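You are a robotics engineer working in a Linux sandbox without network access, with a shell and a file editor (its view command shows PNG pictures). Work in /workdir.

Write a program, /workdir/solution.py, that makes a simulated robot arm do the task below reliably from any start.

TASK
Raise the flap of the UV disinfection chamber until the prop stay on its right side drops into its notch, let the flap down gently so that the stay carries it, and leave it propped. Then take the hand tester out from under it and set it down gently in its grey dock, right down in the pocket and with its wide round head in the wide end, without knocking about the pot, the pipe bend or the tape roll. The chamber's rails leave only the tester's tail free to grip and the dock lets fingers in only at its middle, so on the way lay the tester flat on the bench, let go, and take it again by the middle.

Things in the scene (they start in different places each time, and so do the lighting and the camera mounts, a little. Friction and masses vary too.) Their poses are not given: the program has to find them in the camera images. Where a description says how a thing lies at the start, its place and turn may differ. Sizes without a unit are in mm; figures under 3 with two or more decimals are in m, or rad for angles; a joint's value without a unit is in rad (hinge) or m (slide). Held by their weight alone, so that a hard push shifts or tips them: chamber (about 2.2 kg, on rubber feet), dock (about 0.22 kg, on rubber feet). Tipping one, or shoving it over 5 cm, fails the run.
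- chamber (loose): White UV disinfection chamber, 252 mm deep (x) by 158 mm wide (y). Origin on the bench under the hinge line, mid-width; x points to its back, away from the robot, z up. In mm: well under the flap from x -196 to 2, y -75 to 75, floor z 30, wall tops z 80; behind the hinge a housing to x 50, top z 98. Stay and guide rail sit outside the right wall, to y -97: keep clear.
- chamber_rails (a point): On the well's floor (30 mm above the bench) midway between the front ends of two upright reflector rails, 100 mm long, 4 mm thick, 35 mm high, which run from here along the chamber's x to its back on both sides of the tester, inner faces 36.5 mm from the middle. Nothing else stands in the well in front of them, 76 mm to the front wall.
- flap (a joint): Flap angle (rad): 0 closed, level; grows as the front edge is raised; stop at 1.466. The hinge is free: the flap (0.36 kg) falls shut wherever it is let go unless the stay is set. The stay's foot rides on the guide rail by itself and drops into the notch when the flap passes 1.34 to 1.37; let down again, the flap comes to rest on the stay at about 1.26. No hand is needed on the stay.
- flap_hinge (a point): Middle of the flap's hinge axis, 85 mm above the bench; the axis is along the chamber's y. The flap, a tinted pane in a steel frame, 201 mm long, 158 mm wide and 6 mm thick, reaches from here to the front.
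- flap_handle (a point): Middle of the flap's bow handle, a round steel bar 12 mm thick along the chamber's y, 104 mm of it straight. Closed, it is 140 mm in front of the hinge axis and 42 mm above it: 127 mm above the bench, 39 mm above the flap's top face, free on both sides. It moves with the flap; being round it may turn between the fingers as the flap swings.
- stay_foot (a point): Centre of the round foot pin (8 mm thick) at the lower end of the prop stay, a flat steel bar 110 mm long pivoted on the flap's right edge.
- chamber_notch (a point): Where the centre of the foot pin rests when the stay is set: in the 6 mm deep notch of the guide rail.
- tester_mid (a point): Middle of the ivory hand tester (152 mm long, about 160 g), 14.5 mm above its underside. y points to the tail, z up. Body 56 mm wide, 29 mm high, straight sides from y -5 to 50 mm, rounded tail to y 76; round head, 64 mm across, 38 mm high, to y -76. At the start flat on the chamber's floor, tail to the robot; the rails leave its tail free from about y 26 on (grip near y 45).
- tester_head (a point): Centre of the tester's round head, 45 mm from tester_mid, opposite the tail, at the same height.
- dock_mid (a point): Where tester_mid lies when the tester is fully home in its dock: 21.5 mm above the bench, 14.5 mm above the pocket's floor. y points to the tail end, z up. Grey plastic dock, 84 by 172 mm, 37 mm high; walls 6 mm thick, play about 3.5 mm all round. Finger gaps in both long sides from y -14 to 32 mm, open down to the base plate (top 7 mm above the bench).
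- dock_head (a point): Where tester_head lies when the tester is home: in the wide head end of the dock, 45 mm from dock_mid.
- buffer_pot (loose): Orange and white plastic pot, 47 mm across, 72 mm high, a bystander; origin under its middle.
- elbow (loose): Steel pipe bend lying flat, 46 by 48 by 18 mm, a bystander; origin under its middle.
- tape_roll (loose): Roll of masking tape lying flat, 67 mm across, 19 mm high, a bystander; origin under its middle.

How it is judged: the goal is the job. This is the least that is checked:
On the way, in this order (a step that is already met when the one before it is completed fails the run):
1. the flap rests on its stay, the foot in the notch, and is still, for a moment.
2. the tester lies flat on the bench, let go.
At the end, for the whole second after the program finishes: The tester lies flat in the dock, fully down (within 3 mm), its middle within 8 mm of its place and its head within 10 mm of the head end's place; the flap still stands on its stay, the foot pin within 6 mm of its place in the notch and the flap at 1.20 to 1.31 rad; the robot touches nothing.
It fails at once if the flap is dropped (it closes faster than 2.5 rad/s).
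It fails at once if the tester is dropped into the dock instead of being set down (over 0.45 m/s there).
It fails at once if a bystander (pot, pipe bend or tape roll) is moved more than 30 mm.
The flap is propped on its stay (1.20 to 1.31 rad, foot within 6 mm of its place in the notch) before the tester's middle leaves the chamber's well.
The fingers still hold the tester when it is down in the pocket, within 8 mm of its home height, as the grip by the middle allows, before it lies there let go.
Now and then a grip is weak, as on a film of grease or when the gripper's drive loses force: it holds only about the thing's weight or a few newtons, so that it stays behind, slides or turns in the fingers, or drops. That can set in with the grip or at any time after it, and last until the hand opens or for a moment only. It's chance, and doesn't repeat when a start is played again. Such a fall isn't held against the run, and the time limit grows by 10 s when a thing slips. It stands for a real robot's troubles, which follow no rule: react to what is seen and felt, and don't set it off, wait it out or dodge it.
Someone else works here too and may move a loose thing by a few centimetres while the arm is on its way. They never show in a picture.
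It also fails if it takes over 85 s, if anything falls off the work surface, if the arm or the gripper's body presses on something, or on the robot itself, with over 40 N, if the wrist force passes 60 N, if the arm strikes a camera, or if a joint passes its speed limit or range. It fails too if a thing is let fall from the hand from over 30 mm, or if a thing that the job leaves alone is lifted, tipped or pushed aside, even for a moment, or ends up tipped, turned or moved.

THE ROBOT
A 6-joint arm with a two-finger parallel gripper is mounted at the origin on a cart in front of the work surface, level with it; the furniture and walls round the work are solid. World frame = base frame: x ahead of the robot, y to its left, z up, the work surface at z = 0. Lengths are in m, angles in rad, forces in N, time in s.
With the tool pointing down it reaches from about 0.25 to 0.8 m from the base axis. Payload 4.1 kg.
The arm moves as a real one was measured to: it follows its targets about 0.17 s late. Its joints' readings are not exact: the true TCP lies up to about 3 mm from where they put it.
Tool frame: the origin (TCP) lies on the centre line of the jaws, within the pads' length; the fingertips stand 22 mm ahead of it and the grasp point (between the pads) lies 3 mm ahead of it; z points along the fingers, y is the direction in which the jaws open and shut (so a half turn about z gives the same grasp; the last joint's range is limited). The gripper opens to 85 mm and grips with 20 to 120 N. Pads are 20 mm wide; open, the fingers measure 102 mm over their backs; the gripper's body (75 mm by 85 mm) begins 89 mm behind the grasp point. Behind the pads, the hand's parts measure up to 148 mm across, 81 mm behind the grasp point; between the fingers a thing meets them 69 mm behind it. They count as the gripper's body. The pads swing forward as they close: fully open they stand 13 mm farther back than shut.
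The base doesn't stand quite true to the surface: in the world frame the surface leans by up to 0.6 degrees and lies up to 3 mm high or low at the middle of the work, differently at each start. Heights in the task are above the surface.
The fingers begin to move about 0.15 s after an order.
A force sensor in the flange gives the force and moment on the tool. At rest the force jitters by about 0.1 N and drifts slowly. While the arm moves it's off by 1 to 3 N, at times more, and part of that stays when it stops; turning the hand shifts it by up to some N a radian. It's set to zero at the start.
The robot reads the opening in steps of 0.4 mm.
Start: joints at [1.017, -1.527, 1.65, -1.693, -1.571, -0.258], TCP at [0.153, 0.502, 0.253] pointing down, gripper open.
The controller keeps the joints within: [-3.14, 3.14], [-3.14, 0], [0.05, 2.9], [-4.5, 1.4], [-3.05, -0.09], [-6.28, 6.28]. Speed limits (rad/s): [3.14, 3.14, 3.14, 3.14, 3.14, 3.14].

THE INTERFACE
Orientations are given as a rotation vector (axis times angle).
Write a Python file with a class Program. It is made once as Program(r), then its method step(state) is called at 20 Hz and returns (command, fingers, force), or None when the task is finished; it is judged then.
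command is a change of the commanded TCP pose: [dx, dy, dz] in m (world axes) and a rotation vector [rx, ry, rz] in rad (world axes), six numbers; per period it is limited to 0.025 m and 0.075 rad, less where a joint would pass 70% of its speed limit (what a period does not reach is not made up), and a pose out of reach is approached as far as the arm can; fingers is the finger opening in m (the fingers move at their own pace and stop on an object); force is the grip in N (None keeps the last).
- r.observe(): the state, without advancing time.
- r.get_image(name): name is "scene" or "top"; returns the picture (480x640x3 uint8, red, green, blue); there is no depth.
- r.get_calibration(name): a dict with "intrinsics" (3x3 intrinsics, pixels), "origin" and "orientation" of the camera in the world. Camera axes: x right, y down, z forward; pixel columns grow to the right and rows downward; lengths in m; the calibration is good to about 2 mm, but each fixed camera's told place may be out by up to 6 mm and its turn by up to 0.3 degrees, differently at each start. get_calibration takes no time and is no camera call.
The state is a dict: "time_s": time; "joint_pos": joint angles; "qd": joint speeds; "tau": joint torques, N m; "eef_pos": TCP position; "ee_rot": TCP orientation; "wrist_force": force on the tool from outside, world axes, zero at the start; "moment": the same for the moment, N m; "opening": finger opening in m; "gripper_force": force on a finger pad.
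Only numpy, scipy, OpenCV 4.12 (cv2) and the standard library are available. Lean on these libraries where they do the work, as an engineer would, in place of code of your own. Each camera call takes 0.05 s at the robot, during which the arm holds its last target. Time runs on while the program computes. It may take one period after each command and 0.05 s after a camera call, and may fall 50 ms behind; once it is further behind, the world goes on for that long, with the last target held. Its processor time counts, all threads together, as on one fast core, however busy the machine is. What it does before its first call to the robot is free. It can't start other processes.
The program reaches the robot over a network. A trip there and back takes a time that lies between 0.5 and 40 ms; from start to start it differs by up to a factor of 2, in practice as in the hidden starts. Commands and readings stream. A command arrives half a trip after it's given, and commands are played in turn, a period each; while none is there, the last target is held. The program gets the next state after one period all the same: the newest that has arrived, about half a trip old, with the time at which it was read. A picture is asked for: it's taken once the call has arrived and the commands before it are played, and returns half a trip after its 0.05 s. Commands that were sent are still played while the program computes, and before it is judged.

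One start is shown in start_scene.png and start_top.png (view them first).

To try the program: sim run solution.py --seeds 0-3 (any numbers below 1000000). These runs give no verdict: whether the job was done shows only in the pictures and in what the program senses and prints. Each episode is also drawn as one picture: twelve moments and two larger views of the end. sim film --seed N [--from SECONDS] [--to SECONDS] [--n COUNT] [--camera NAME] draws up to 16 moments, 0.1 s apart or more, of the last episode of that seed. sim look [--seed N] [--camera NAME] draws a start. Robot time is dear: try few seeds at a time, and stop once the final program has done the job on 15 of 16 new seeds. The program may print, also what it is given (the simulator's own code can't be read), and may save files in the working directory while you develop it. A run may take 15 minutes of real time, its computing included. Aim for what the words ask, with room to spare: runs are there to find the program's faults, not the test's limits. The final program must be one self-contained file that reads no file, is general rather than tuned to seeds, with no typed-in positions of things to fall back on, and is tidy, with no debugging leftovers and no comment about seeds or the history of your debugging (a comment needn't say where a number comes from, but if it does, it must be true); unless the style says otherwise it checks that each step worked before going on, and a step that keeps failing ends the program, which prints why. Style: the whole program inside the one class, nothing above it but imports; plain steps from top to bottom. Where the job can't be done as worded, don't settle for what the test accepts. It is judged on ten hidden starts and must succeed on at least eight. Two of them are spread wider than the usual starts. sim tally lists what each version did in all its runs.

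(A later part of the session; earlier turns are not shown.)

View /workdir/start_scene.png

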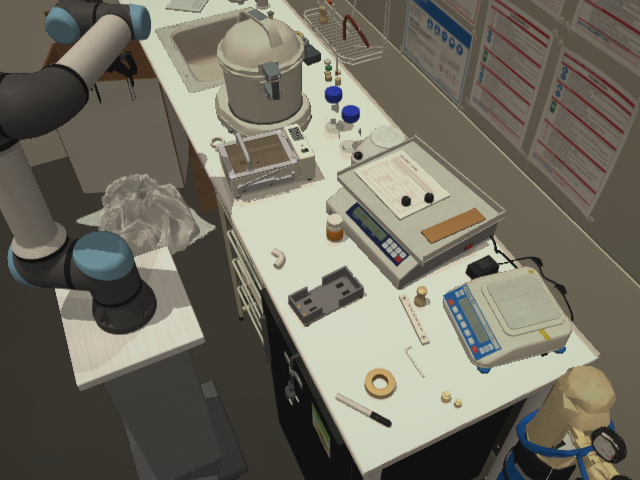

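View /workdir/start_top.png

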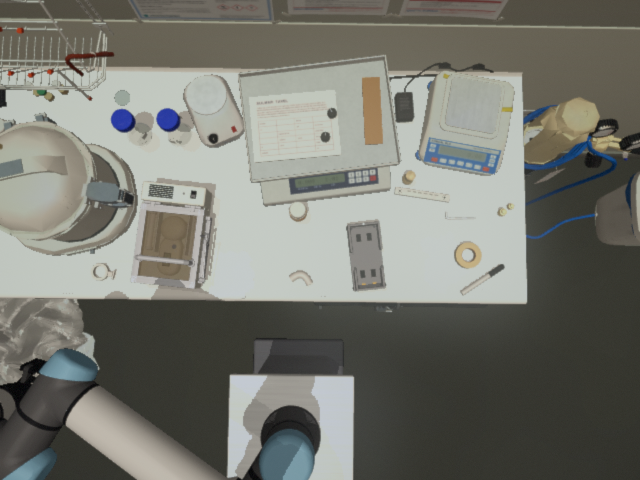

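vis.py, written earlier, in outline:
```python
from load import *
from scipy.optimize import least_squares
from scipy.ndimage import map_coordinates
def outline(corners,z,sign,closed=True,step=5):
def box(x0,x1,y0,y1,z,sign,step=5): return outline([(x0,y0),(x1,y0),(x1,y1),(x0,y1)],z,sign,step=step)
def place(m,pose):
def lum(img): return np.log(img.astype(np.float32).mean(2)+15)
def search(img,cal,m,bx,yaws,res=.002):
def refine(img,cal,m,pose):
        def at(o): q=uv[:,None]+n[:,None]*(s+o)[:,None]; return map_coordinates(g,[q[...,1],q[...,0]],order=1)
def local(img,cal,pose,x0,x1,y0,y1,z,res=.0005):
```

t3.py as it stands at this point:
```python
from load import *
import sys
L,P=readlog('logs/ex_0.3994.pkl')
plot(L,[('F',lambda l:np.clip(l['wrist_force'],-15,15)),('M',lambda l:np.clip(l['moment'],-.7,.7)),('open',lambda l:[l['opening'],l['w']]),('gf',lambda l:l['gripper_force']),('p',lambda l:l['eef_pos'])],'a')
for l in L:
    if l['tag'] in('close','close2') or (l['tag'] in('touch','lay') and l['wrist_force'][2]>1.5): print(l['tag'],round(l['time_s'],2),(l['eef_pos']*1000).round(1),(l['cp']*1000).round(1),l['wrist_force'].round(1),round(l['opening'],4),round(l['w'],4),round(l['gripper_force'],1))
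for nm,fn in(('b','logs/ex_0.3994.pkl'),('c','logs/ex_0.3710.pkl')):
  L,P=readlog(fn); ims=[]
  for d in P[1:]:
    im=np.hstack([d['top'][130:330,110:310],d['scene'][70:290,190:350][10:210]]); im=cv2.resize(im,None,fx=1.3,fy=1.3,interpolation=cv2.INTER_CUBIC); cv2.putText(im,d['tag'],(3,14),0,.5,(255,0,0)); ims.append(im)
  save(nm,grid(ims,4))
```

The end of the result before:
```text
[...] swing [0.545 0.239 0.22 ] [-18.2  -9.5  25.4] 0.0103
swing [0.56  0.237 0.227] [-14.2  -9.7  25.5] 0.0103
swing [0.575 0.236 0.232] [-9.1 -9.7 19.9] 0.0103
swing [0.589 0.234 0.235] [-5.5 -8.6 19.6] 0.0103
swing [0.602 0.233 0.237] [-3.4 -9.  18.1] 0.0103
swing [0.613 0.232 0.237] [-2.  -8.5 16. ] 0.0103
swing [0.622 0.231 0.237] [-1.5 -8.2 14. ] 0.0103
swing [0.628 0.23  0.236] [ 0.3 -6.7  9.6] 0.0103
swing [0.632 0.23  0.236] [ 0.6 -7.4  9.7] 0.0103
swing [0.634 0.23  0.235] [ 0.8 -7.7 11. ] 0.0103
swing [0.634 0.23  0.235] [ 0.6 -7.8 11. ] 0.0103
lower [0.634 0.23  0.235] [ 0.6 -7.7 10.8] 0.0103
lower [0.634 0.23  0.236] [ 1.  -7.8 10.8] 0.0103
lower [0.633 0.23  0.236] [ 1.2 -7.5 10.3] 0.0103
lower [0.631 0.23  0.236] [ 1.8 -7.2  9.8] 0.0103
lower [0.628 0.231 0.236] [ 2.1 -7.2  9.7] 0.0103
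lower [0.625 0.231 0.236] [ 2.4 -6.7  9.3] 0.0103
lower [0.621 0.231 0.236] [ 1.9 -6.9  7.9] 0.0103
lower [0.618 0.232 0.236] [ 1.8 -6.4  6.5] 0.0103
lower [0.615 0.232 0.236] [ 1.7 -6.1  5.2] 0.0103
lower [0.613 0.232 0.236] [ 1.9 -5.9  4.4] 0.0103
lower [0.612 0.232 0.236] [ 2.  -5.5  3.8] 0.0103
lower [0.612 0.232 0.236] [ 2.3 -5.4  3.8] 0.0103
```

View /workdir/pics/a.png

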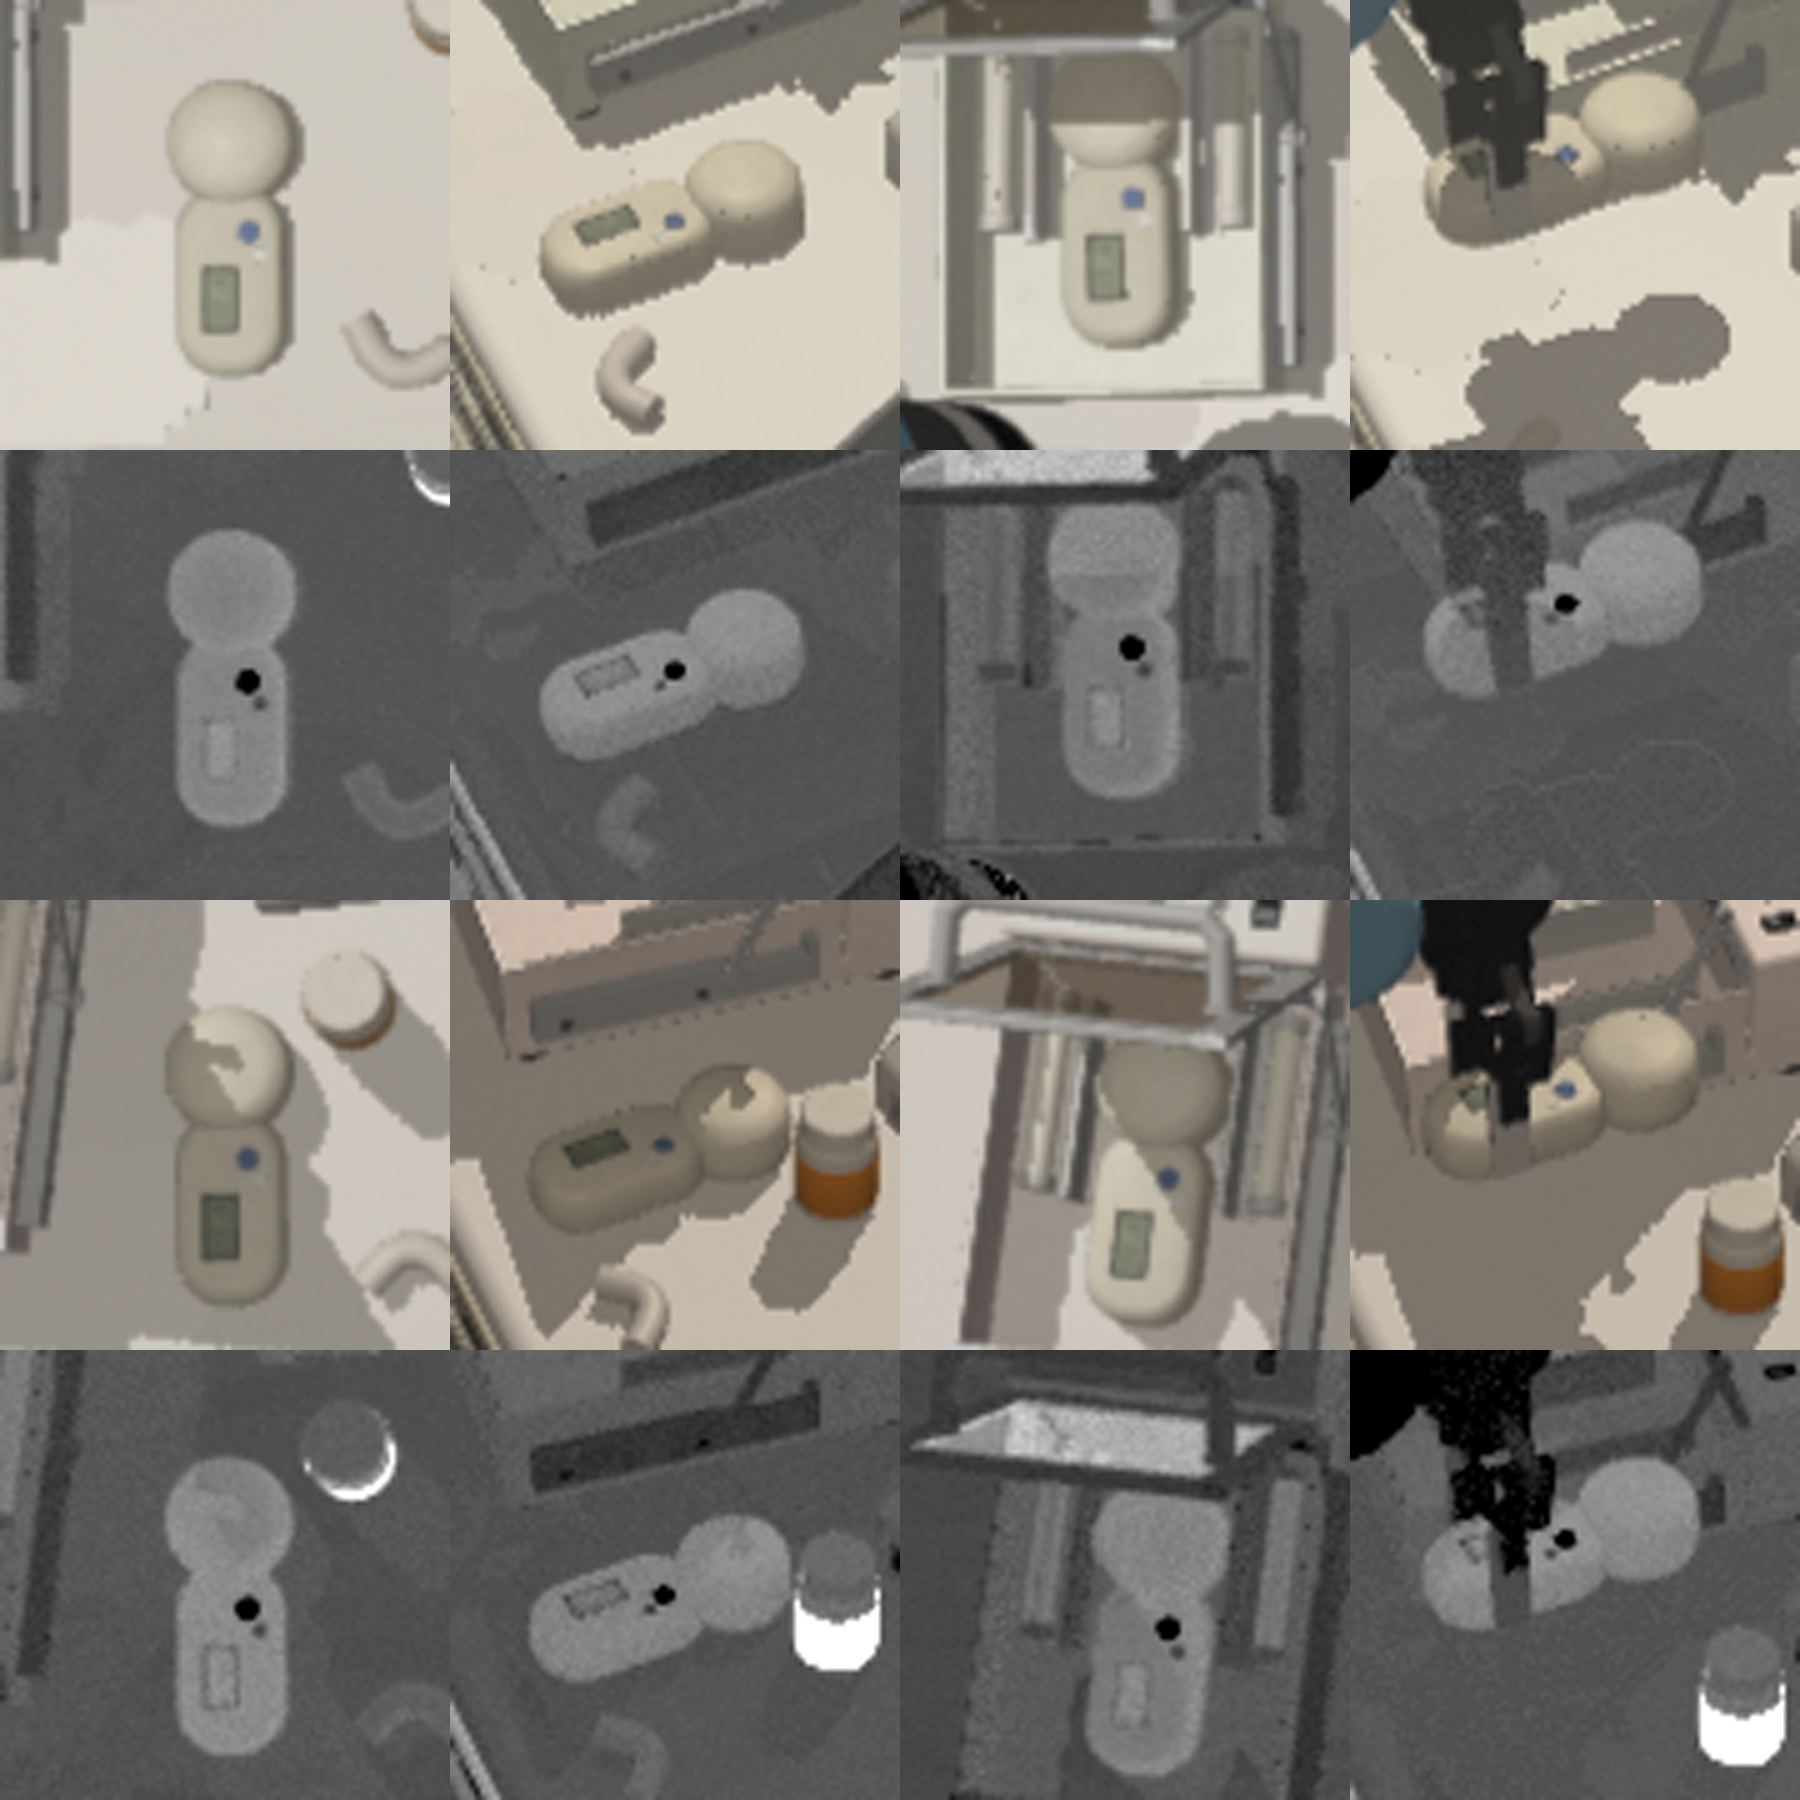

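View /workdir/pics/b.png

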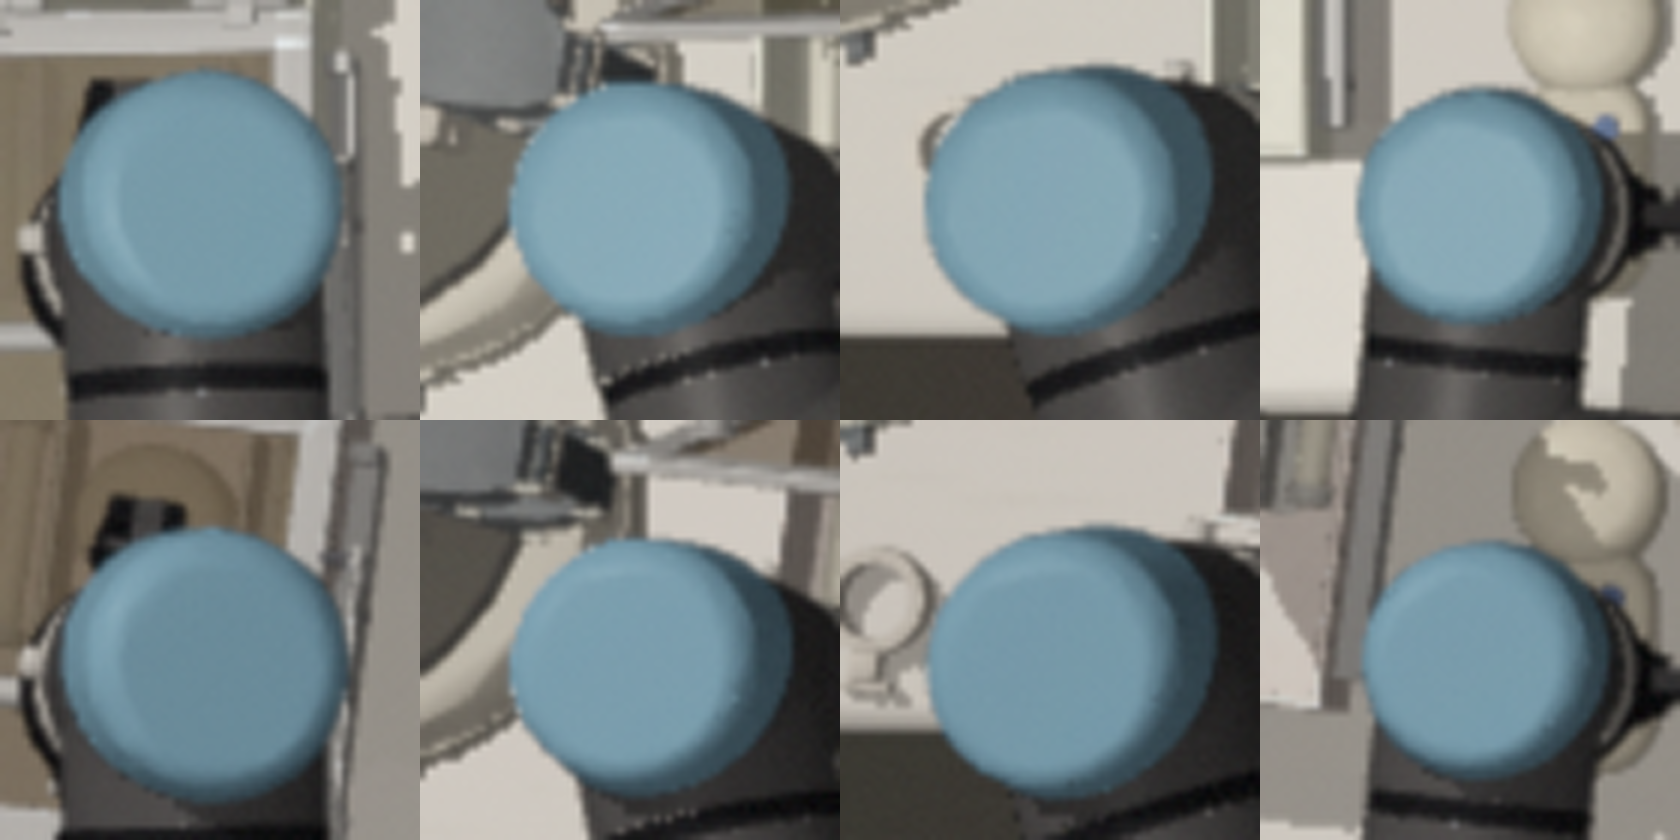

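```bash
cd /workdir; cat >> vis.py <<'E'
def yel(im): f=im.astype(np.float32)+15; return np.log((f[...,0]+f[...,1])/2/f[...,2])
def show(a,lo,hi): return np.repeat(np.clip((a-lo)/(hi-lo)*255,0,255).astype(np.uint8)[...,None],3,2)
def back(cal,uv,z):
    d=Rot.from_rotvec(cal['orientation']).apply(np.linalg.solve(cal['intrinsics'],[*uv,1])); return cal['origin']+d*(z-cal['origin'][2])/d[2]
E
cat > t5.py <<'E'
from vis import *
ims=[]
for k in range(16):
    d=load(k); y=ortho(yel(d['top']),d['top_cal'],0.3,0.72,-0.45,0.42,0,0.002); m=np.median(y); ims.append(show(y,m-.06,m+.08))
save('a',grid(ims,4))
ims=[]
for fn in('logs/ex_0.3994.pkl','logs/ex_0.3710.pkl'):
  L,P=readlog(fn); D={d['tag']:d for d in P}
  for c in('top','scene'):
    d=D['front'];u,v=proj(d[c+'_cal'],[.56,.27,.13]).astype(int); im=d[c][v-70:v+75,u-70:u+75]; y=yel(im); m=np.median(y)
    ims.append(np.vstack([cv2.resize(x,None,fx=3.2,fy=3.2,interpolation=cv2.INTER_CUBIC) for x in(im,show(y,m-.1,m+.2))]))
  for d in P[1:]:
    s=d['state']; ax=Rot.from_rotvec(s['ee_rot']).apply([0,0,1]); y=yel(d['top']); 
    f=d['top'].astype(np.float32)+15; b=np.log(f[...,2]/f[...,0]); 
    u,v=proj(d['top_cal'],s['eef_pos']-.33*ax).astype(int)
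    thr=(np.median(b[v-8:v+8,u-8:u+8])+np.median(b[200:290,250:500]))/2
    n,lab,st,cen=cv2.connectedComponentsWithStats((b>thr).astype(np.uint8)); i=lab[v,u]
    print(d['tag'],st[i,4],*[((back(d['top_cal'],cen[i],(s['eef_pos']-h*ax)[2])-(s['eef_pos']-h*ax))[:2]*1000).round(1) for h in(.315,.325,.335)], round(thr,2))
save('b',grid(ims,4))
E
python3 t5.py
```

View /workdir/pics/a.png

View /workdir/pics/b.png

```text
hover 1683 [5.1 1.9] [3.9 3.2] [2.6 4.6] 0.12
at 1498 [5.  2.1] [3.8 3.6] [2.6 5. ] 0.12
closed 1500 [4.8 2. ] [3.7 3.4] [2.6 4.9] 0.12
top 1572 [11.9  0.2] [5.7 1.5] [-0.6  2.7] 0.13
low 1578 [11.7  0.4] [5.6 1.6] [-0.4  2.9] 0.13
front 1811 [4.9 3.3] [ 4.9 -0.2] [ 5.  -3.8] 0.1
hover2 1570 [6.  3.2] [ 4.9 -0.2] [ 3.9 -3.6] 0.1
at2 1354 [5.4 2.8] [ 4.3 -0.4] [ 3.3 -3.6] 0.1
lift 1428 [5.7 2.9] [ 4.6 -0.3] [ 3.6 -3.6] 0.1
lift2 1576 [5.4 3. ] [ 4.7 -0.4] [ 3.9 -3.8] 0.1
out 1701 [5.  3.2] [ 5.  -0.2] [ 5.  -3.7] 0.1
over 1631 [3.9 1.4] [ 3.6 -0.1] [ 3.4 -1.6] 0.1
near 1326 [3.6 1. ] [ 3.3 -0.4] [ 3.1 -1.7] 0.1
laid 1293 [3.5 1. ] [ 3.2 -0.3] [ 3.  -1.7] 0.1
above 1581 [3.9 1.2] [ 3.6 -0.3] [ 3.4 -1.8] 0.1
aside 2113 [4.2 3.2] [5.5 0.3] [ 6.8 -2.5] 0.1
hover 1752 [-6.6  0.7] [-7.1  2.1] [-7.6  3.5] 0.13
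at 1560 [-6.9  0.8] [-7.4  2.3] [-7.9  3.9] 0.13
closed 1560 [-6.7  0.8] [-7.2  2.4] [-7.7  4. ] 0.13
top 1595 [-1.1 -0.9] [-6.8  1. ] [-12.5   3. ] 0.13
low 1603 [-1.5 -1. ] [-7.   0.9] [-12.4   2.8] 0.13
front 1898 [-6.9  1.1] [-6.8 -2.5] [-6.6 -6. ] 0.13
hover2 1589 [-6.6  0.9] [-7.6 -2.4] [-8.6 -5.7] 0.12
at2 1374 [-6.9  0.4] [-7.8 -2.6] [-8.7 -5.7] 0.12
lift 1428 [-6.9  0.6] [-7.9 -2.5] [-8.8 -5.6] 0.12
lift2 1600 [-6.6  0.8] [-7.3 -2.5] [-7.9 -5.8] 0.12
out 1738 [-7.   0.7] [-6.9 -2.7] [-6.9 -6.1] 0.13
over 1629 [-7.  -0.4] [-7.4 -1.9] [-7.9 -3.4] 0.12
near 1336 [-7.5 -0.5] [-7.9 -1.9] [-8.3 -3.2] 0.12
laid 1302 [-7.5 -0.5] [-7.9 -1.9] [-8.3 -3.2] 0.12
above 1587 [-7.1 -0.5] [-7.6 -1.9] [-8.  -3.4] 0.12
aside 2184 [-6.7  0.6] [-5.6 -2.3] [-4.5 -5.2] 0.13
```

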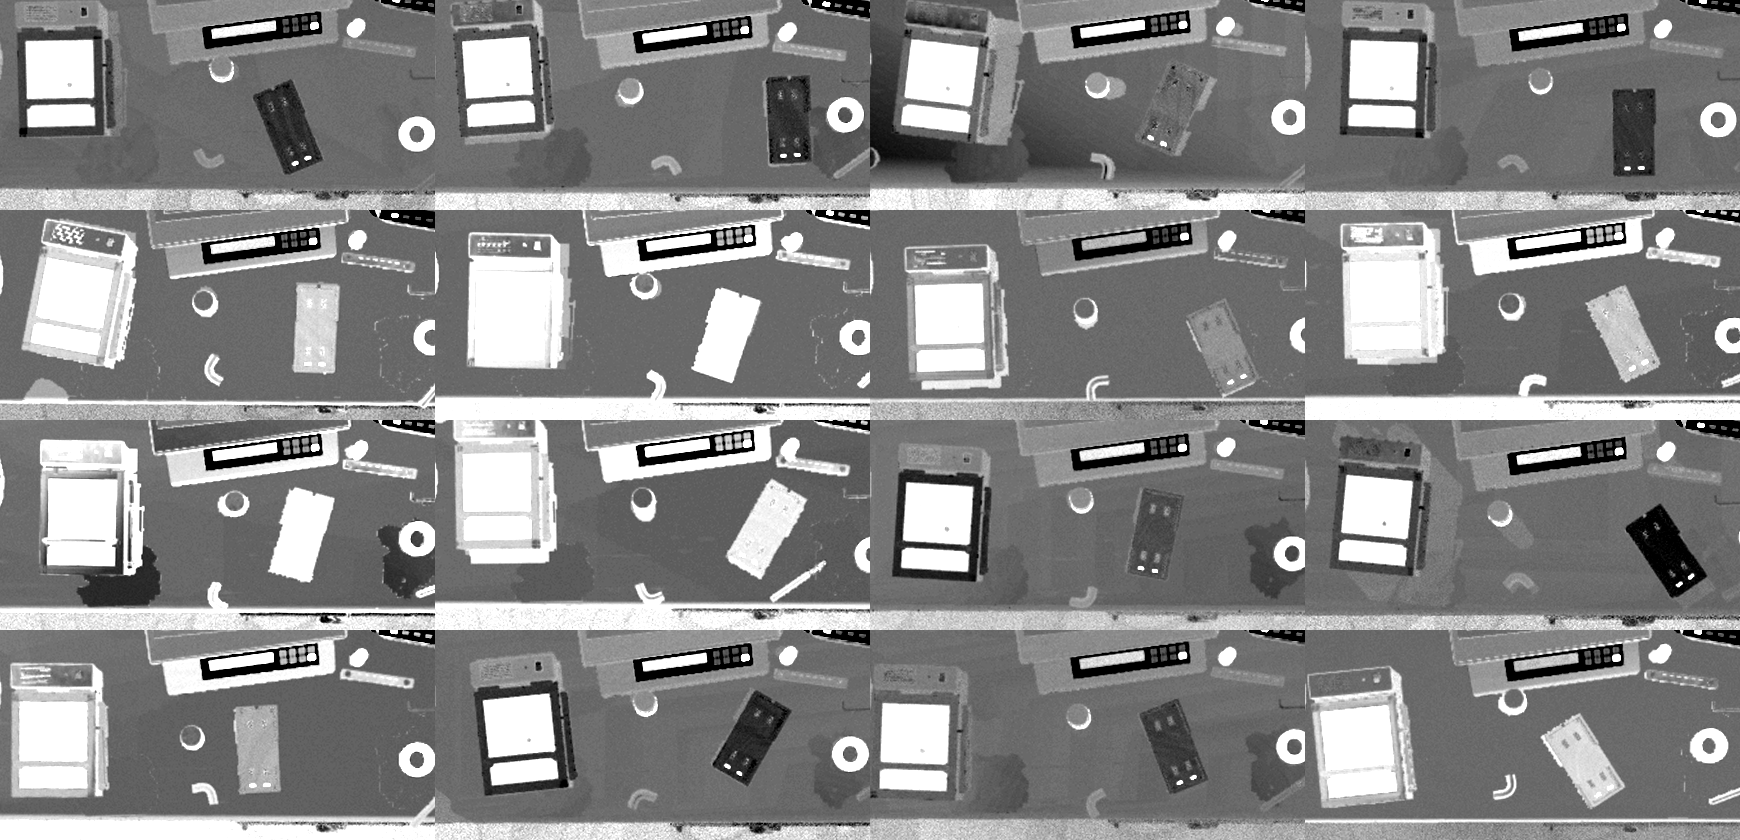

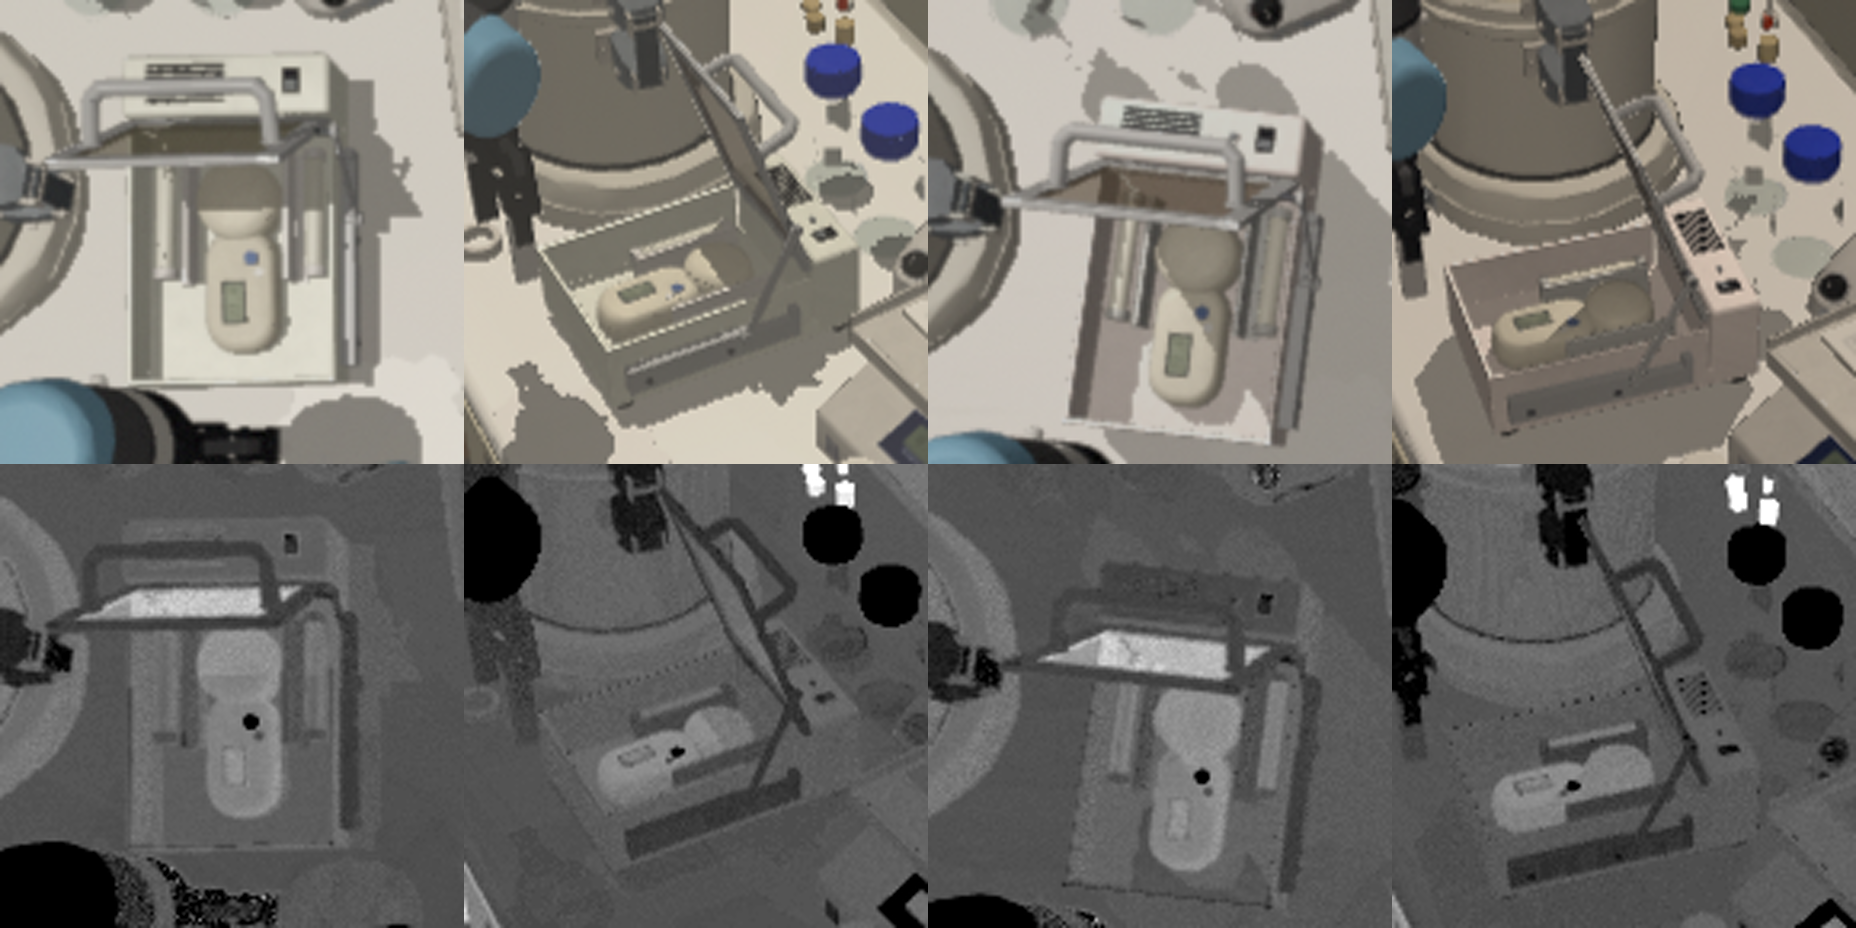

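```bash
cd /workdir; cat > t6.py <<'E'
from vis import *
res=pickle.load(open('res.pkl','rb')); A=[]
for k in range(16):
    d=load(k); p=res[k,'ch'][1]
    X,Z=np.meshgrid(np.arange(-.23,.07,.0005),np.arange(.12,-.02,-.0005))
    P=np.stack([X,np.full_like(X,-.081),Z],-1)@Rot.from_euler('z',p[2]).as_matrix().T+[p[0],p[1],0]
    uv=proj(d['scene_cal'],P).astype(np.float32); A.append(cv2.remap(d['scene'],uv[...,0],uv[...,1],cv2.INTER_CUBIC))
m=np.mean(A,0); y=np.mean([yel(a) for a in A],0); y0=np.median(y)
im=np.vstack([m.astype(np.uint8),show(y,y0-.1,y0+.1)]).copy()
for x in range(-220,70,20): cv2.putText(im,str(x),(int((x+230)*2)-10,20),0,.3,(255,0,0)); cv2.line(im,((x+230)*2,0),((x+230)*2,8),(255,0,0))
for z in range(0,120,20):
  for o in(0,280): cv2.putText(im,str(z),(10,(120-z)*2+4+o),0,.3,(255,0,0)); cv2.line(im,(0,(120-z)*2+o),(8,(120-z)*2+o),(255,0,0))
L,P=readlog('logs/ex_0.3994.pkl'); d=P[-1]
t=ticks(local(d['top'],d['top_cal'],[.4705,.092,np.pi/2],-.05,.05,-.10,.10,.029),.05,.10)
im=np.vstack([im,np.pad(t[:200,:400],((0,0),(0,im.shape[1]-400),(0,0)))])
save('a',cv2.resize(im,None,fx=2,fy=2))
E
python3 t6.py
```

View /workdir/pics/a.png

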